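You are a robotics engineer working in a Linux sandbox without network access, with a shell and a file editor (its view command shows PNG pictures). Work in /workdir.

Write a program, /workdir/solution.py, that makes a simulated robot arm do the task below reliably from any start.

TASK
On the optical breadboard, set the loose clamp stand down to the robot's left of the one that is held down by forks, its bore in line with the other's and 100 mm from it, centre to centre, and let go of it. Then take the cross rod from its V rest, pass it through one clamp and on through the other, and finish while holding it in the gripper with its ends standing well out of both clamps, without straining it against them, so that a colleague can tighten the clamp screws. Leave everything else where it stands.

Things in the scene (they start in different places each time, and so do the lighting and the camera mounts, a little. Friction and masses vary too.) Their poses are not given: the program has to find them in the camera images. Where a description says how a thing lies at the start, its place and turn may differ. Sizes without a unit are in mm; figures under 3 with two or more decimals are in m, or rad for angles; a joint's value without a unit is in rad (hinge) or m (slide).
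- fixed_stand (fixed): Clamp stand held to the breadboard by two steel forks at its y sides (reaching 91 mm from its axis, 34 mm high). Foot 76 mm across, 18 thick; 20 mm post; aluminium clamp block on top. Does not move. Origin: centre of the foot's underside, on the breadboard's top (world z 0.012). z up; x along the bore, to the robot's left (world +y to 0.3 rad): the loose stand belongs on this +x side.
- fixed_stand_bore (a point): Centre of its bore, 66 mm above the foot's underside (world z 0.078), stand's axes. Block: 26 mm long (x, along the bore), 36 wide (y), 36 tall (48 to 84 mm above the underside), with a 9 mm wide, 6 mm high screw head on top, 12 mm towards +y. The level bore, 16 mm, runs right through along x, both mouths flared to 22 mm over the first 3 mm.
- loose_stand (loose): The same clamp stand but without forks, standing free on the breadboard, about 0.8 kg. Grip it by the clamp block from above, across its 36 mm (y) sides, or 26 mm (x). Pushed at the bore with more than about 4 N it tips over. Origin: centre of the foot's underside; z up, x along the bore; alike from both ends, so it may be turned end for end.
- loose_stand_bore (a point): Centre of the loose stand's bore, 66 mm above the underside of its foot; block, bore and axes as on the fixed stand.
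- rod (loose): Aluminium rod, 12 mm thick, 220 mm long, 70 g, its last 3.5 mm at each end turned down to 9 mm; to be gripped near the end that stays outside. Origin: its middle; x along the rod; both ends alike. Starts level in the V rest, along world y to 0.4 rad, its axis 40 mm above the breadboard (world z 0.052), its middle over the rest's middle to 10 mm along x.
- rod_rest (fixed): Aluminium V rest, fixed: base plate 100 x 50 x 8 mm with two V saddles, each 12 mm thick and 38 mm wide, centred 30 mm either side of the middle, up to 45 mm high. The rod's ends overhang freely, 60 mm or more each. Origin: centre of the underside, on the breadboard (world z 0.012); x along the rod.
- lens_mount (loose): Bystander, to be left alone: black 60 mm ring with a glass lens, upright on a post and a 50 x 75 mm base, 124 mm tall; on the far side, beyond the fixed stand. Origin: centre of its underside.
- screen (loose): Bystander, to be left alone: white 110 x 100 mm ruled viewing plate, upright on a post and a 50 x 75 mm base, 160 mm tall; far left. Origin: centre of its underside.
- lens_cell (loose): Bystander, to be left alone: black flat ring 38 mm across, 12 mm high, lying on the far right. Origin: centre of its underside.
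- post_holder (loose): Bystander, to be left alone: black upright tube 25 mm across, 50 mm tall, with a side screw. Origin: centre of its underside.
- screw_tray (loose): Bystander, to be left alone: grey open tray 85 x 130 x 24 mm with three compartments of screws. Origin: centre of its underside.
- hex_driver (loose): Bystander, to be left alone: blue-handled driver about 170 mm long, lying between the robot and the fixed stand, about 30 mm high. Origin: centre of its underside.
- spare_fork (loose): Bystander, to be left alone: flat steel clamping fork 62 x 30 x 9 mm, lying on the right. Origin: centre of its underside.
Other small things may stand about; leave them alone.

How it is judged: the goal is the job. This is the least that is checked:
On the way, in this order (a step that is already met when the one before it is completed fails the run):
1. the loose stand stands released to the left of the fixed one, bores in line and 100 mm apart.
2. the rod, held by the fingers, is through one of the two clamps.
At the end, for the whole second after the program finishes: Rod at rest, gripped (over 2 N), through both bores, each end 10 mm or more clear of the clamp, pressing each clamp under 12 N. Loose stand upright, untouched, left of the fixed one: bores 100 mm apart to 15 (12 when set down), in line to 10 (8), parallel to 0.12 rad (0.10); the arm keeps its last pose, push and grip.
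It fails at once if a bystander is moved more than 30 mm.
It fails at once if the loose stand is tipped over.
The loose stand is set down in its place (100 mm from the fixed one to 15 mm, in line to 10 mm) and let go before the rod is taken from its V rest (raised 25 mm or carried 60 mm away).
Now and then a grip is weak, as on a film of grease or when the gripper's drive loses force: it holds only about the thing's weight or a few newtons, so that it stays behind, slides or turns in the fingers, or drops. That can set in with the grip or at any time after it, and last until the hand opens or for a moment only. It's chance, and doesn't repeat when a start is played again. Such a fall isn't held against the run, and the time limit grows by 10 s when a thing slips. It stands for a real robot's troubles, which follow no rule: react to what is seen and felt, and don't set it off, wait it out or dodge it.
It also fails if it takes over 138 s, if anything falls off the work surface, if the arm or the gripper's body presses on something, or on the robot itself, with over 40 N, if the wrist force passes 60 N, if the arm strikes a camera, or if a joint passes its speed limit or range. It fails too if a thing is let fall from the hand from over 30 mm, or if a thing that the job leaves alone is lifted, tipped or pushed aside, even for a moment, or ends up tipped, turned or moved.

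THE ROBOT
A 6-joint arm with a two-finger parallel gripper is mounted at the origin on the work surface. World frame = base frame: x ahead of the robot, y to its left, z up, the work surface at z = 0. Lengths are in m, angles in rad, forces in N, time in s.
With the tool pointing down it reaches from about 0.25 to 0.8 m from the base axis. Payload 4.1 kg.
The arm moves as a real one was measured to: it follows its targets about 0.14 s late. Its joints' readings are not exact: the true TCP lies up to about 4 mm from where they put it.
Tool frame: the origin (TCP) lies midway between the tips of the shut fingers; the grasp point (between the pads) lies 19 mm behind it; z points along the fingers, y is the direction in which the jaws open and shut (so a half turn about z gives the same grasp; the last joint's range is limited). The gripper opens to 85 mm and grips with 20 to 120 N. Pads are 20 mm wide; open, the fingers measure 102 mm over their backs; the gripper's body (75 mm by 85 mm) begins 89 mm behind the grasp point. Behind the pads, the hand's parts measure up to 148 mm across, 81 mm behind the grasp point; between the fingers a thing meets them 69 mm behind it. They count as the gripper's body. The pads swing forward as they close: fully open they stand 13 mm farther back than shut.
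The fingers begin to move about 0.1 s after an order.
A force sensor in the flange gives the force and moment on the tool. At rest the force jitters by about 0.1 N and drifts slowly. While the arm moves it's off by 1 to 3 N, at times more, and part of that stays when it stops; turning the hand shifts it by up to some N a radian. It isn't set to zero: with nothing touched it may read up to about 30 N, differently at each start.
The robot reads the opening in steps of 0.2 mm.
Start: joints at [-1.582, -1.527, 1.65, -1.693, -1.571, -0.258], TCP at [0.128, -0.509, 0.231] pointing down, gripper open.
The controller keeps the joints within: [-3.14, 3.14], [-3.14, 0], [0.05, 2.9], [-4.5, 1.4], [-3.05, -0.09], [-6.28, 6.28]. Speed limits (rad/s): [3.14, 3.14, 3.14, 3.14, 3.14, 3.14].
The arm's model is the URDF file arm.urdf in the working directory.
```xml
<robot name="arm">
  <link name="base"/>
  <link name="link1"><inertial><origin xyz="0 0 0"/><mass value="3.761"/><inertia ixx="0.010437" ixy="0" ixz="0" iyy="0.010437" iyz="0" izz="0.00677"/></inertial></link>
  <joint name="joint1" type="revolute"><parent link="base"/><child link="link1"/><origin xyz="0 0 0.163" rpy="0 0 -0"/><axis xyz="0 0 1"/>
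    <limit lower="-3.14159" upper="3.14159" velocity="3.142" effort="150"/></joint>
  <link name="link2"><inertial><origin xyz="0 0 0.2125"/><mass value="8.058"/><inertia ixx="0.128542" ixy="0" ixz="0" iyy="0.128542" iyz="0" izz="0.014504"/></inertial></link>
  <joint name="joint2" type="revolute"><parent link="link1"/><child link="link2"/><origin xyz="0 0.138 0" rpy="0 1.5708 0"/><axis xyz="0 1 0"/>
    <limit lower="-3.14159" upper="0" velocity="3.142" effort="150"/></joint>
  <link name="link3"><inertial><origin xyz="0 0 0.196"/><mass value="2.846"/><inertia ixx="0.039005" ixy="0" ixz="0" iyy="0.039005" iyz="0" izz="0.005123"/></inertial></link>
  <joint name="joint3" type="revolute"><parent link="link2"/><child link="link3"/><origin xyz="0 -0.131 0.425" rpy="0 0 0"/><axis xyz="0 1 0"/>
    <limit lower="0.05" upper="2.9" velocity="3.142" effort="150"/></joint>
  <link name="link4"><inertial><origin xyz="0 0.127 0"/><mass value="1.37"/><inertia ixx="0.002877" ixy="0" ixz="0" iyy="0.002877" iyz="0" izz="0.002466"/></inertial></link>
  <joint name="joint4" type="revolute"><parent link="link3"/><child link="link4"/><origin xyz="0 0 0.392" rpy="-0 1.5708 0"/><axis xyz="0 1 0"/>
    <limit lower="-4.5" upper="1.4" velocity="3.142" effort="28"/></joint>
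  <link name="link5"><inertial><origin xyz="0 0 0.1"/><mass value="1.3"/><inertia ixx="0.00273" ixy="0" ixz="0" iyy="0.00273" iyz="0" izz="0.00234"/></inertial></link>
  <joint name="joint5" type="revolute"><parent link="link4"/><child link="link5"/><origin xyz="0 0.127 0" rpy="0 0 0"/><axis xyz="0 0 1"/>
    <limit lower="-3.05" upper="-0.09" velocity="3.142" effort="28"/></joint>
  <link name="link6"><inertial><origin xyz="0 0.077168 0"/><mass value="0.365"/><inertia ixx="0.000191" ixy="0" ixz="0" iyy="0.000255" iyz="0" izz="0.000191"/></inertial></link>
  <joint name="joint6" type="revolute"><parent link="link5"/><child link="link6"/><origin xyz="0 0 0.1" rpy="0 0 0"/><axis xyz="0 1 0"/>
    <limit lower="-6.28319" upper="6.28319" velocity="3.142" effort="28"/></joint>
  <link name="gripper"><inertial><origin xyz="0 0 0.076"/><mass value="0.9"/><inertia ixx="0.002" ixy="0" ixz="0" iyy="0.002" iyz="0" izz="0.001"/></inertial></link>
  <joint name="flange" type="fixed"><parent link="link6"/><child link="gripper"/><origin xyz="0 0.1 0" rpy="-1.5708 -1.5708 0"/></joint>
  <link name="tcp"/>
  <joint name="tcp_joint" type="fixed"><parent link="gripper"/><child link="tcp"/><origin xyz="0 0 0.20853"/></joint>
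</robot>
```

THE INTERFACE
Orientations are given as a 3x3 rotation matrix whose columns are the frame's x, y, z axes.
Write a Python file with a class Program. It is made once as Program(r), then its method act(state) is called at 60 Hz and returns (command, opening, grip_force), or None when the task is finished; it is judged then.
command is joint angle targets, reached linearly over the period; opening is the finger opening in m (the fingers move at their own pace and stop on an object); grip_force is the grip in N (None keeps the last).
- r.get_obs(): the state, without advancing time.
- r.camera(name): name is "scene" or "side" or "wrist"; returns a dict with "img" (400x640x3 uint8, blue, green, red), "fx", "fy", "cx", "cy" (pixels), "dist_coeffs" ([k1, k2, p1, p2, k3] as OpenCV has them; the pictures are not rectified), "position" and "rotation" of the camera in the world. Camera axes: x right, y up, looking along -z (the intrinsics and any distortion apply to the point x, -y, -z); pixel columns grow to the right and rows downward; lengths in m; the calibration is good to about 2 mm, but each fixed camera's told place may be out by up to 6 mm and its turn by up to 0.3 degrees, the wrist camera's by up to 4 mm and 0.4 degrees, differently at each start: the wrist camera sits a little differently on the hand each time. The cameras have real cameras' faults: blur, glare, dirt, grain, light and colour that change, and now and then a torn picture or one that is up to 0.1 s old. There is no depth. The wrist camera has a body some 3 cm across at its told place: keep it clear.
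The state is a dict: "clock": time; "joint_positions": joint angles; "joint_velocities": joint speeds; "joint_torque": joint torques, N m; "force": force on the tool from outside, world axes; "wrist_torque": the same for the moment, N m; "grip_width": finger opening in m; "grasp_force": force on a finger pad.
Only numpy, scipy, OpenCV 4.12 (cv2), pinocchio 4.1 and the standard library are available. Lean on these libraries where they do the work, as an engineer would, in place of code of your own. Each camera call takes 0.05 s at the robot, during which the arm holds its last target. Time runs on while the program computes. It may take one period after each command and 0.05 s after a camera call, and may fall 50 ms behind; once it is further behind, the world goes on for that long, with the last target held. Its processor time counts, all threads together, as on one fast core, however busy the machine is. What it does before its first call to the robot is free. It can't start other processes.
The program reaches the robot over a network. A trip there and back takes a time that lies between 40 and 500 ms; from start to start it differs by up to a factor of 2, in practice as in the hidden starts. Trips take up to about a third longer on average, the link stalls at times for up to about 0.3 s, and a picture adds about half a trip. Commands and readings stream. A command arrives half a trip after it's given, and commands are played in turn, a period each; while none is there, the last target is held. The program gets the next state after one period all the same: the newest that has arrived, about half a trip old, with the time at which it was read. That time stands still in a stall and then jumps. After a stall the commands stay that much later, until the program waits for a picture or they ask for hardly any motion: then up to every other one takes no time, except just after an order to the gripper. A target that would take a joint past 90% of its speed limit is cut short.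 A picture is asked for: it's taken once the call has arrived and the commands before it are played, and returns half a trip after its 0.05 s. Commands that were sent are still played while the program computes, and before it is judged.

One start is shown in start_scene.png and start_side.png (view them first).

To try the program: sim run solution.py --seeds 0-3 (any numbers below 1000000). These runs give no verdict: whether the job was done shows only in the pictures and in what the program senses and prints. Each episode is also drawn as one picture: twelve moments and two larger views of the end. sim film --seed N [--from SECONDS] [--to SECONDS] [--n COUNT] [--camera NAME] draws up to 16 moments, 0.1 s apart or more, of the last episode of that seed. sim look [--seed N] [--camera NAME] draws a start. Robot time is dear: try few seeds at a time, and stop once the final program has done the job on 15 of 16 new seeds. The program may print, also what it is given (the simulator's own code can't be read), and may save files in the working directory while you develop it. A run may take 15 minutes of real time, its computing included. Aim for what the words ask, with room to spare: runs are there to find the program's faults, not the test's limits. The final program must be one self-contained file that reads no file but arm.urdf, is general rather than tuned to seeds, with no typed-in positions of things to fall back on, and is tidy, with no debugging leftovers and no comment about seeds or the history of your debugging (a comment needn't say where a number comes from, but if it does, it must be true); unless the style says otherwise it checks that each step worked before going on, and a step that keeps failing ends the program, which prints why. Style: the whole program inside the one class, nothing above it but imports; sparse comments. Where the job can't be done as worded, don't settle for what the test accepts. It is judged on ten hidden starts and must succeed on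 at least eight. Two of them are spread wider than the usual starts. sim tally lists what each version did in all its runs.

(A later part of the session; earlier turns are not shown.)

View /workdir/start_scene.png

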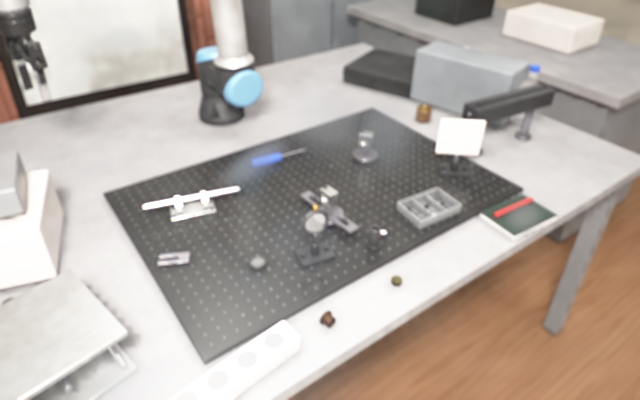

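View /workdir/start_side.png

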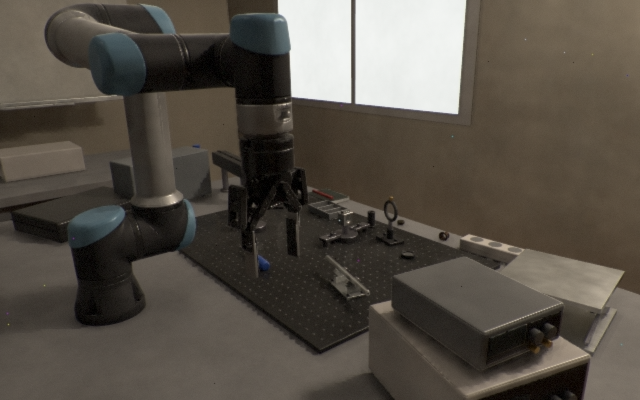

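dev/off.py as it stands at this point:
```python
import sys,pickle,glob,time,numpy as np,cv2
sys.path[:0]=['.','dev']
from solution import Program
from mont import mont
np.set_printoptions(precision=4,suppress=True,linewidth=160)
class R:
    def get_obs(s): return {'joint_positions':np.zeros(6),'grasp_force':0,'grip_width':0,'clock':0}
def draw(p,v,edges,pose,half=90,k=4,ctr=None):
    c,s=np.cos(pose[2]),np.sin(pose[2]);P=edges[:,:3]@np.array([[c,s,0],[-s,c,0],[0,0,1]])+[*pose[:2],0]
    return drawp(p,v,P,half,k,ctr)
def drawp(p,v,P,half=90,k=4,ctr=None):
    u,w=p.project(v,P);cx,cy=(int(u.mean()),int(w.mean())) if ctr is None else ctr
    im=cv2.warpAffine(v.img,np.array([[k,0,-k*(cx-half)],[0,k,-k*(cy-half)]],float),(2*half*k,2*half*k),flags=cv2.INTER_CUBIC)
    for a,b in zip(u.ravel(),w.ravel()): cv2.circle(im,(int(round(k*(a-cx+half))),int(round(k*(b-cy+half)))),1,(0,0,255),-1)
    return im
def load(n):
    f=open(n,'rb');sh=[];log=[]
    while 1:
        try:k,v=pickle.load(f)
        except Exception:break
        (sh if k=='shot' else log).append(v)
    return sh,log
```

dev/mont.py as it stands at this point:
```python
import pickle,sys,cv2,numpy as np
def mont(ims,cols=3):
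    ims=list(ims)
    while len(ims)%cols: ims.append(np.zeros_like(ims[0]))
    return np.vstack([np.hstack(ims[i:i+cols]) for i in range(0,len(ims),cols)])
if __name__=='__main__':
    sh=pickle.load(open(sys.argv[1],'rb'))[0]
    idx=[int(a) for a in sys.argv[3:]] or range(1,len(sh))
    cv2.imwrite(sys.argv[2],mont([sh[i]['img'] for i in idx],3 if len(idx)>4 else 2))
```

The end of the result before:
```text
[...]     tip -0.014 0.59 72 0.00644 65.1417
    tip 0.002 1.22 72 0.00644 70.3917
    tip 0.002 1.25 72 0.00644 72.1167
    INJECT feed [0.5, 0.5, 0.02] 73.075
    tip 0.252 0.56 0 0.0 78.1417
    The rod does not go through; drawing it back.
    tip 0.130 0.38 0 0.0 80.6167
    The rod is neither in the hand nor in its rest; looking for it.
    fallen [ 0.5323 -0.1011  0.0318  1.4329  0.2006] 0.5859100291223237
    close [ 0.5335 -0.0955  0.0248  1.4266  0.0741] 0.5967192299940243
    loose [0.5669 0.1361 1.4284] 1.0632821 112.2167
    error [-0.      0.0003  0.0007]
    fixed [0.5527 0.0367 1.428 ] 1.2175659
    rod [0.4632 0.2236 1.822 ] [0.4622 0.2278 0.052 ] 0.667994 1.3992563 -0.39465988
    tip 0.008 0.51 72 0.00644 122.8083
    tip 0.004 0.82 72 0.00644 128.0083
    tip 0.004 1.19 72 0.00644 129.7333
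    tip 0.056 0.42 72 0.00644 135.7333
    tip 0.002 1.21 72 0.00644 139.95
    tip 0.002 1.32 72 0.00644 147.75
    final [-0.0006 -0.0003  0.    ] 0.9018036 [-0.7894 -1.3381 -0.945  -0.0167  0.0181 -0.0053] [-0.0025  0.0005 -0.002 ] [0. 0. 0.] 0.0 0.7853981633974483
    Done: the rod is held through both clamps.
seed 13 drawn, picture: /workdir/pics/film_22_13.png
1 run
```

```bash
cd /workdir; python3 - <<'E'
import sys;sys.path[:0]=['.','dev']
from off import *
sh,log=load('data/r_218030921476.pkl');p=Program(R());p.calibration=sh[-1]['cal']
for q,st,o,g in log[-100::5]: print('%.2f'%st['clock'],o,p.pose(q)[2].round(4),p.pose(st['joint_positions'])[:3],st['force'].round(1),st['wrist_torque'].round(2),st['grip_width'],round(st['grasp_force'],1))
cv2.imwrite('/tmp/z.png',mont([sh[i]['img'] for i in(1,3,6,7)],2))
sh,log=load('data/r_218092654915.pkl');p.calibration=sh[-1]['cal']
for q,st,o,g in log[::5]:
  if 17<st['clock']<21 or 52<st['clock']<66 and o==0: print('%.2f'%st['clock'],o,p.pose(st['joint_positions'])[2].round(4),st['force'].round(1),round(st['grip_width'],4),round(st['grasp_force'],1),end=' | ')
E
```

View /tmp/z.png

View /workdir/pics/film_21_12.png

```text
24.12 0.0 0.127 [0.5708 0.0533 0.1265] [  8.7  21.1 -13. ] [-0.97  0.27 -0.85] 0.033971 50.8
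24.21 0.0 0.127 [0.5903 0.0583 0.1265] [  9.4  20.5 -13.2] [-1.01  0.24 -0.85] 0.033971 50.8
24.30 0.0 0.127 [0.6098 0.0633 0.1264] [  9.5  18.4 -14.2] [-0.98  0.25 -0.84] 0.033971 50.8
24.38 0.0 0.127 [0.6276 0.0678 0.1264] [  9.4  20.2 -13.7] [-1.01  0.23 -0.85] 0.033971 50.8
24.46 0.0 0.127 [0.6432 0.0718 0.1264] [ 11.3  22.1 -13.1] [-0.96  0.15 -0.84] 0.033971 50.8
24.55 0.0 0.127 [0.6599 0.0761 0.1262] [ 11.2  22.6 -13.1] [-0.96 -0.07 -0.88] 0.033971 50.9
24.63 0.0 0.127 [0.6702 0.0788 0.126 ] [ 12.1  21.5 -12.3] [-0.98 -0.06 -0.89] 0.033971 50.8
25.31 0.0 0.127 [0.6783 0.081  0.126 ] [ 10.1  20.9 -13.7] [-1.04  0.27 -0.87] 0.033971 50.8
25.38 0.0 0.127 [0.6783 0.081  0.126 ] [ 10.1  20.9 -13.4] [-1.05  0.27 -0.86] 0.033971 50.8
25.45 0.0 0.1264 [0.6783 0.081  0.126 ] [ 10.3  20.9 -13.5] [-1.07  0.27 -0.84] 0.033971 50.8
25.55 0.0 0.1228 [0.6783 0.081  0.126 ] [ 10.   20.9 -13.5] [-1.04  0.28 -0.87] 0.033971 50.8
25.64 0.0 0.1171 [0.6783 0.081  0.126 ] [ 10.2  21.  -13.7] [-1.04  0.27 -0.85] 0.033971 50.8
25.72 0.0 0.1113 [0.6783 0.081  0.126 ] [ 10.3  21.  -13.6] [-1.04  0.27 -0.86] 0.033971 50.8
25.78 0.0 0.1054 [0.6783 0.081  0.126 ] [ 10.1  20.9 -13.6] [-1.04  0.27 -0.86] 0.033971 50.8
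25.88 0.0 0.0996 [0.6783 0.081  0.126 ] [ 10.1  21.  -13.5] [-1.04  0.27 -0.86] 0.033971 50.8
25.95 0.0 0.0938 [0.6783 0.081  0.1257] [ 10.   21.2 -13. ] [-1.04  0.27 -0.87] 0.033971 50.8
26.06 0.0 0.088 [0.6784 0.081  0.1227] [ 10.1  21.5 -12.9] [-1.03  0.27 -0.87] 0.033971 50.8
26.14 0.0 0.0824 [0.6784 0.081  0.118 ] [ 11.4  19.8 -12.1] [-0.99  0.34 -0.86] 0.033971 50.8
26.23 0.0 0.0792 [0.6783 0.081  0.1125] [ 10.1  20.2 -13.3] [-0.97  0.29 -0.82] 0.033971 50.8
26.28 0.0 0.0788 [0.6783 0.081  0.1085] [ 10.4  20.7 -12.2] [-0.98  0.31 -0.87] 0.033971 50.8
17.08 0.065 0.0718 [ 0.7 31.8 10.4] 0.065 0.0 | 17.16 0.0 0.0718 [ 0.6 31.9 10.4] 0.065 0.0 | 17.22 0.0 0.0718 [ 0.6 31.9 10.6] 0.065 0.0 | 17.32 0.0 0.0718 [ 0.6 31.9 10.4] 0.065 0.0 | 17.39 0.0 0.0718 [ 0.7 31.9 10.6] 0.065 0.0 | 17.49 0.0 0.0718 [ 0.7 32.  10.3] 0.0636 0.0 | 17.58 0.0 0.0718 [ 0.6 32.  10.3] 0.0504 0.0 | 17.65 0.0 0.0718 [ 0.6 31.8 10.5] 0.0404 0.0 | 17.75 0.0 0.0721 [ 0.7 31.6 14.8] 0.034 52.9 | 17.82 0.0 0.0721 [ 0.5 31.4 15.1] 0.034 52.9 | 17.88 0.0 0.0722 [ 0.5 31.7 15. ] 0.034 52.9 | 18.00 0.0 0.0722 [ 0.5 31.7 15. ] 0.034 52.9 | 18.06 0.0 0.0722 [ 0.8 31.6 15.1] 0.034 52.9 | 18.06 0.0 0.0722 [ 0.8 31.6 15.1] 0.034 52.9 | 18.24 0.0 0.0721 [ 0.8 31.4 15. ] 0.034 52.9 | 18.32 0.0 0.0722 [ 1.1 31.4 13.7] 0.034 52.8 | 18.41 0.0 0.0722 [ 2.3 31.  11.1] 0.034 52.5 | 18.49 0.0 0.0724 [ 0.6 31.2  1.3] 0.034 51.6 | 18.57 0.0 0.0741 [-0.1 31.   1.9] 0.034 51.6 | 18.65 0.0 0.0758 [ 0.8 31.3  2.5] 0.034 51.6 | 18.74 0.0 0.0767 [ 0.5 31.1  2.1] 0.034 51.6 | 18.82 0.0 0.077 [ 0.3 31.3  1.9] 0.034 51.6 | 18.92 0.0 0.077 [ 0.6 31.4  1.8] 0.034 51.6 | 18.99 0.0 0.0771 [ 0.5 31.5  1.8] 0.034 51.6 | 19.07 0.0 0.0771 [ 0.5 31.3  2. ] 0.034 51.6 | 19.17 0.0 0.0771 [ 0.4 31.5  2. ] 0.034 51.6 | 19.24 0.0 0.0771 [ 0.4 31.5  1.8] 0.034 51.6 | 19.32 0.0 0.0771 [ 0.6 31.2  2. ] 0.034 51.6 | 19.41 0.0 0.0775 [ 0.3 31.9  1.3] 0.034 51.6 | 19.50 0.0 0.0805 [ 0.7 31.3  0.9] 0.034 51.6 | 19.57 0.0 0.085 [-0.5 31.5  1.8]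 0.034 51.6 | 19.66 0.0 0.0932 [ 0.3 30.6  1.9] 0.034 51.6 | 19.73 0.0 0.1004 [-0.5 30.8  2.4] 0.034 51.6 | 19.82 0.0 0.1086 [-0.5 31.7  2.7] 0.034 51.6 | 19.89 0.0 0.1157 [-0.2 31.4  2.5] 0.034 51.6 | 20.00 0.0 0.1231 [ 0.9 32.   5.5] 0.0335 50.2 | 20.07 0.0 0.1253 [ 0.7 22.9  7.4] 0.0296 6.1 | 20.64 0.0 0.1268 [ 0.5 31.1 10.3] 0.0 0.0 | 20.73 0.0 0.1268 [ 0.5 31.3 10. ] 0.0 0.0 | 20.82 0.085 0.1268 [ 0.3 31.  10.1] 0.0 0.0 | 20.91 0.085 0.1268 [ 0.2 31.2 10.2] 0.0 0.0 | 20.98 0.085 0.1268 [ 0.5 31.2 10. ] 0.0 0.0 | 52.09 0.0 0.0654 [-4.2 41.1  7.7] 0.0399 0.0 | 52.19 0.0 0.0573 [-5.4 40.2  7. ] 0.0399 0.0 | 52.25 0.0 0.0545 [-5.5 40.6  6.8] 0.0399 0.0 | 52.36 0.0 0.0524 [-4.7 40.7  6.9] 0.0399 0.0 | 52.45 0.0 0.052 [-4.3 40.3  7.5] 0.0399 0.0 | 52.52 0.0 0.0519 [-4.2 40.3  7.3] 0.0353 0.0 | 52.59 0.0 0.0519 [-4.3 40.3  7.4] 0.0253 0.0 | 52.69 0.0 0.0519 [-5.1 40.3  7.8] 0.0105 15.9 | 52.77 0.0 0.0519 [-5.5 40.4  8.5] 0.0064 71.6 | 52.86 0.0 0.0519 [-5.7 40.1  8.1] 0.0064 71.4 | 52.94 0.0 0.0519 [-5.  40.3  7.6] 0.0103 22.0 | 53.02 0.0 0.0519 [-5.2 40.2  7.6] 0.0105 17.8 | 53.11 0.0 0.0519 [-5.3 40.7  7.8] 0.01 24.1 | 53.20 0.0 0.0519 [-5.3 40.6  7.9] 0.0098 25.2 | 53.27 0.0 0.0519 [-5.4 40.6  7.7] 0.0098 25.2 | 53.34 0.0 0.0519 [-5.3 40.6  7.7] 0.0098 25.2 | 53.43 0.0 0.052 [-5.  40.3  7.1] 0.0098 25.2 | 53.52 0.0 0.0531 [-5.1 40.2  7. ] 0.0098 25.1 | 53.61 0.0 0.0542 [-4.8 40.3  7.3] 0.0098 25.1 | 53.68 0.0 0.0546 [-4.3 40.4  7.4] 0.0098 25.1 | 53.77 0.0 0.0548 [-4.2 40.5  7.1] 0.0098 25.1 | 53.86 0.0 0.0548 [-4.3 40.6  7. ] 0.0098 25.1 | 57.23 0.0 0.0609 [-4.  40.7  6.4] 0.0399 0.0 | 57.30 0.0 0.056 [-4.2 40.7  7.1] 0.0399 0.0 | 57.39 0.0 0.0531 [-4.7 40.7  7. ] 0.0399 0.0 | 57.48 0.0 0.0523 [-4.4 40.7  7.2] 0.0399 0.0 | 57.54 0.0 0.0521 [-4.1 40.8  7. ] 0.0399 0.0 | 57.63 0.0 0.052 [-4.2 40.5  7. ] 0.0316 0.0 | 57.73 0.0 0.052 [-4.3 40.5  7.2] 0.0179 0.0 | 57.80 0.0 0.052 [-5.3 40.8  8.5] 0.0074 57.1 | 57.87 0.0 0.052 [-5.2 40.6  8.7] 0.0064 71.6 | 57.94 0.0 0.052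 [-5.3 40.2  8.2] 0.0064 71.3 | 58.06 0.0 0.052 [-4.9 40.3  7.7] 0.0105 16.7 | 58.13 0.0 0.0519 [-4.9 40.4  7.5] 0.0105 16.7 | 58.23 0.0 0.0519 [-5.1 40.7  8.1] 0.01 24.2 | 58.30 0.0 0.0519 [-4.9 40.7  7.9] 0.01 24.2 | 58.38 0.0 0.052 [-4.9 40.5  7.9] 0.01 24.2 | 58.47 0.0 0.052 [-4.9 40.6  7.8] 0.01 24.2 | 58.56 0.0 0.0524 [-5.  40.6  6.8] 0.01 24.2 | 58.63 0.0 0.0534 [-5.1 39.7  7.3] 0.01 24.2 | 58.69 0.0 0.0541 [-5.3 40.1  7.6] 0.01 24.2 | 58.79 0.0 0.0547 [-5.4 40.1  7.1] 0.01 24.2 | 58.90 0.0 0.0549 [-4.9 40.3  7. ] 0.01 24.2 | 58.98 0.0 0.0549 [-4.9 40.2  6.9] 0.01 24.2 | 62.28 0.0 0.059 [-4.9 39.9  7.3] 0.0399 0.0 | 62.40 0.0 0.0536 [-5.  40.1  7.2] 0.0399 0.0 | 62.48 0.0 0.0525 [-5.2 40.1  7.5] 0.0399 0.0 | 62.56 0.0 0.0521 [-5.  40.3  7.7] 0.0399 0.0 | 62.64 0.0 0.052 [-4.9 40.1  7.6] 0.0375 0.0 | 62.72 0.0 0.052 [-4.9 40.4  7.9] 0.0266 0.0 | 62.80 0.0 0.052 [-5.  40.4  7.7] 0.0142 0.0 | 62.88 0.0 0.052 [-6.  40.4  9.3] 0.0064 71.6 | 62.97 0.0 0.052 [-6.1 40.3  8.9] 0.0064 71.6 | 63.06 0.0 0.052 [-5.8 40.3  9. ] 0.0064 71.7 | 63.15 0.0 0.052 [-5.9 40.4  9.1] 0.0064 71.7 | 63.22 0.0 0.052 [-5.9 40.4  9. ] 0.0064 71.7 | 63.31 0.0 0.052 [-6.1 40.5  9. ] 0.0064 71.7 | 63.39 0.0 0.052 [-6.  40.5  8.9] 0.0064 71.7 | 63.48 0.0 0.0523 [-5.5 40.1  6.9] 0.0064 71.8 | 63.55 0.0 0.0537 [-4.9 40.   5.6] 0.0064 71.6 | 63.65 0.0 0.0579 [-4.5 39.6  5.8] 0.0064 71.6 | 63.72 0.0 0.0614 [-3.9 39.6  6.6] 0.0064 71.6 | 63.79 0.0 0.0654 [-5.1 40.6  7.1] 0.0064 71.6 | 63.87 0.0 0.0689 [-4.4 40.8  7.1] 0.0064 71.6 | 63.98 0.0 0.0712 [-5.2 40.6  6.1] 0.0064 71.6 | 64.06 0.0 0.0717 [-4.5 40.1  6.2] 0.0064 71.6 | 64.14 0.0 0.0718 [-4.7 40.1  6.6] 0.0064 71.6 | 64.22 0.0 0.0719 [-4.6 40.2  6.5] 0.0064 71.6 | 64.30 0.0 0.0719 [-4.5 40.5  6.6] 0.0064 71.6 | 64.37 0.0 0.0719 [-4.9 40.4  6.5] 0.0064 71.6 | 64.37 0.0 0.0719 [-4.9 40.4  6.5] 0.0064 71.6 | 65.12 0.0 0.0719 [-4.6 40.4  6.5] 0.0064 71.6 | 65.22 0.0 0.0719 [-4.6 40.3  6.5] 0.0064 71.6 | 65.29 0.0 0.0719 [-4.7 40.3  6.6] 0.0064 71.6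 | 65.38 0.0 0.0719 [-4.7 40.3  6.5] 0.0064 71.6 | 65.46 0.0 0.0719 [-4.7 40.3  6.7] 0.0064 71.6 | 65.55 0.0 0.0719 [-4.9 40.1  6.6] 0.0064 71.6 | 65.64 0.0 0.0721 [-4.8 39.9  6.4] 0.0064 71.6 | 65.72 0.0 0.0733 [-4.6 40.3  6.7] 0.0064 71.6 | 65.79 0.0 0.076 [-5.2 40.6  5.6] 0.0064 71.7 | 65.88 0.0 0.0843 [-5.9 38.7  6. ] 0.0064 71.7 | 65.97 0.0 0.1003 [-3.9 40.8  5.3] 0.0064 71.6 |
```

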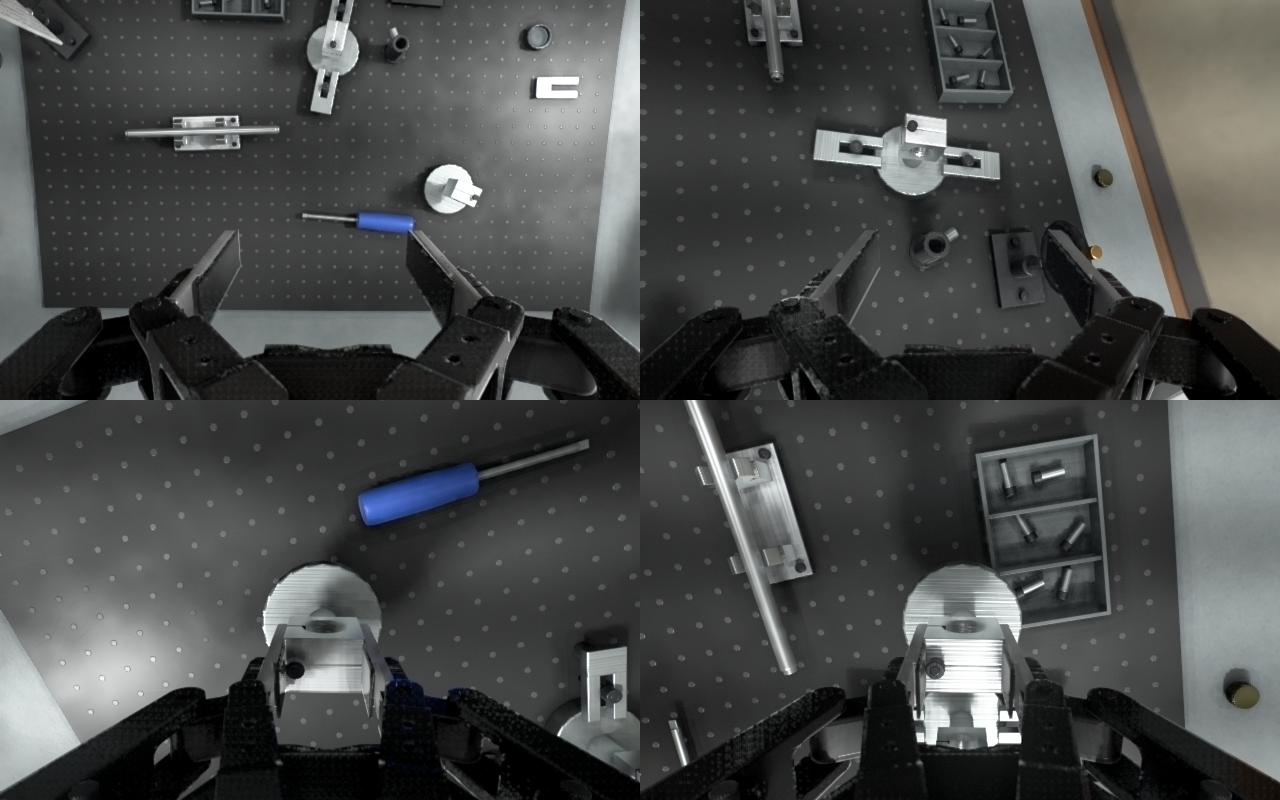

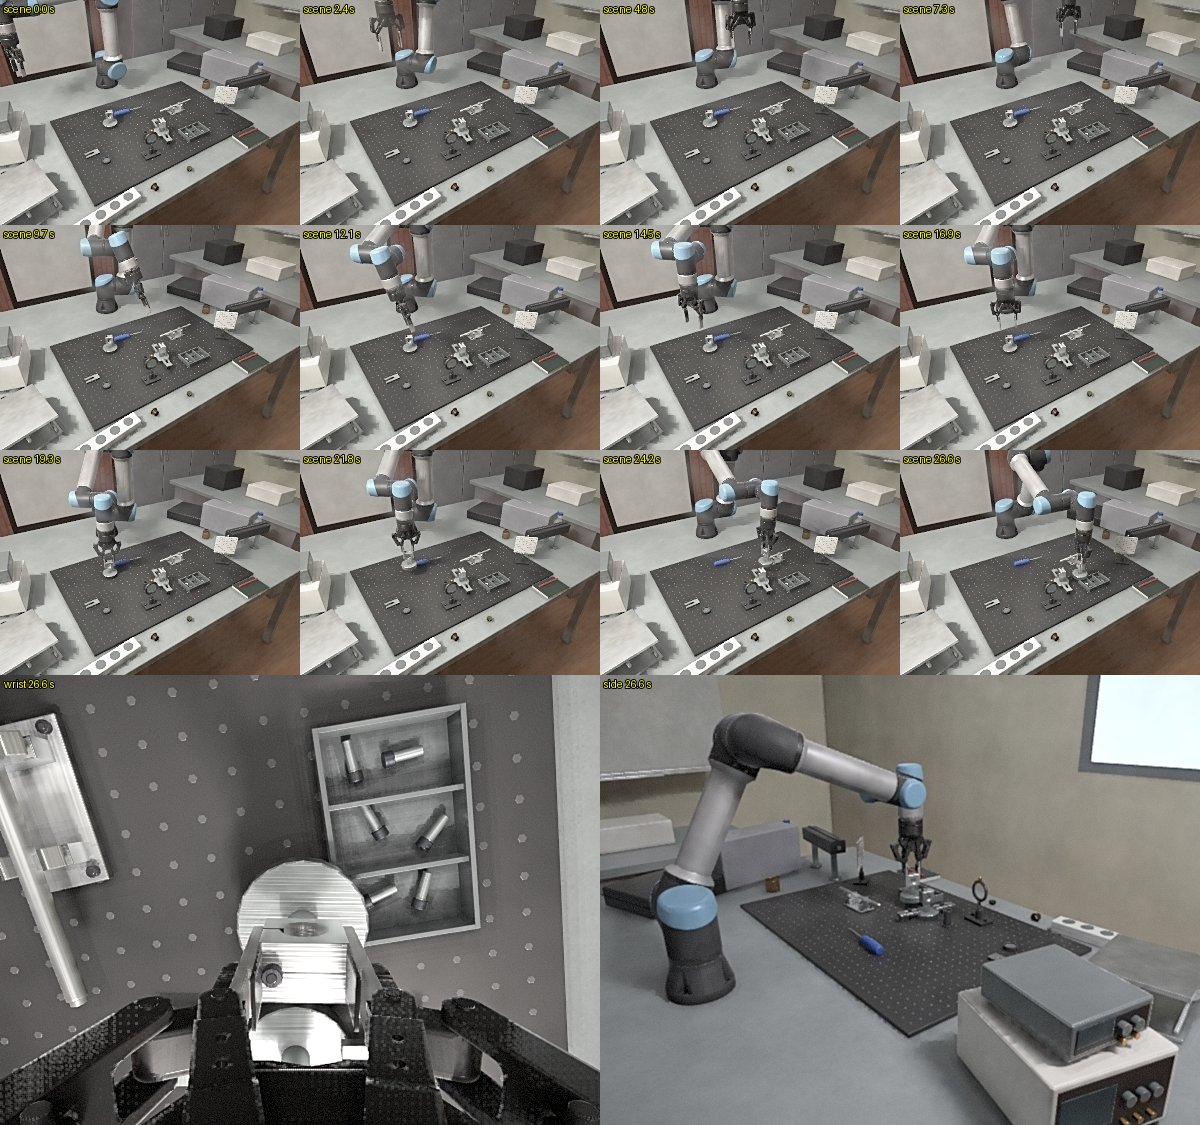

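```bash
cd /workdir; python3 - <<'E'
import sys;sys.path[:0]=['.','dev']
from off import *
sh,log=load('data/r_218030921476.pkl');p=Program(R());V=[]
for i,c in enumerate(sh):
    p.opening=c['opening'];v=p.unpack(c,c['q']);V.append(v)
    if c['opening']>0:p.register(v)
x,y=np.meshgrid(np.arange(.55,.87,.0005),np.arange(-.22,.26,.0005));out=[]
for i,z in((3,.036),(7,.036),(1,.036),(3,.062)):
    im=cv2.remap(V[i].img,*p.project(V[i],np.dstack([x,y,0*x+z])),cv2.INTER_LINEAR);im=cv2.convertScaleAbs(im,alpha=1.6)
    px=lambda a:(int((a[0]-.55)/.0005),int((a[1]+.22)/.0005))
    cv2.circle(im,px((.6788,.081)),76,(0,0,255));cv2.line(im,px((.6788,.081)),px(np.array([.6596,-.0172])-.2*p.along(1.3777)),(0,255,0));out.append(im[::-1])
cv2.imwrite('/tmp/z.png',cv2.resize(np.hstack(out),None,fx=.75,fy=.75))
E
for s in $(seq 20 43); do sim look --seed $s; done | tail -24 | awk '{print $2}' > /tmp/l.txt; python3 - <<'E'
import sys,cv2;sys.path[:0]=['dev']
from mont import mont
L=open('/tmp/l.txt').read().split()
cv2.imwrite('/tmp/l.png',mont([cv2.resize(cv2.convertScaleAbs(cv2.imread(f)[110:320,150:540],alpha=1.2),None,fx=1.25,fy=1.25) for f in L],4))
E
```

View /tmp/z.png

View /tmp/l.png

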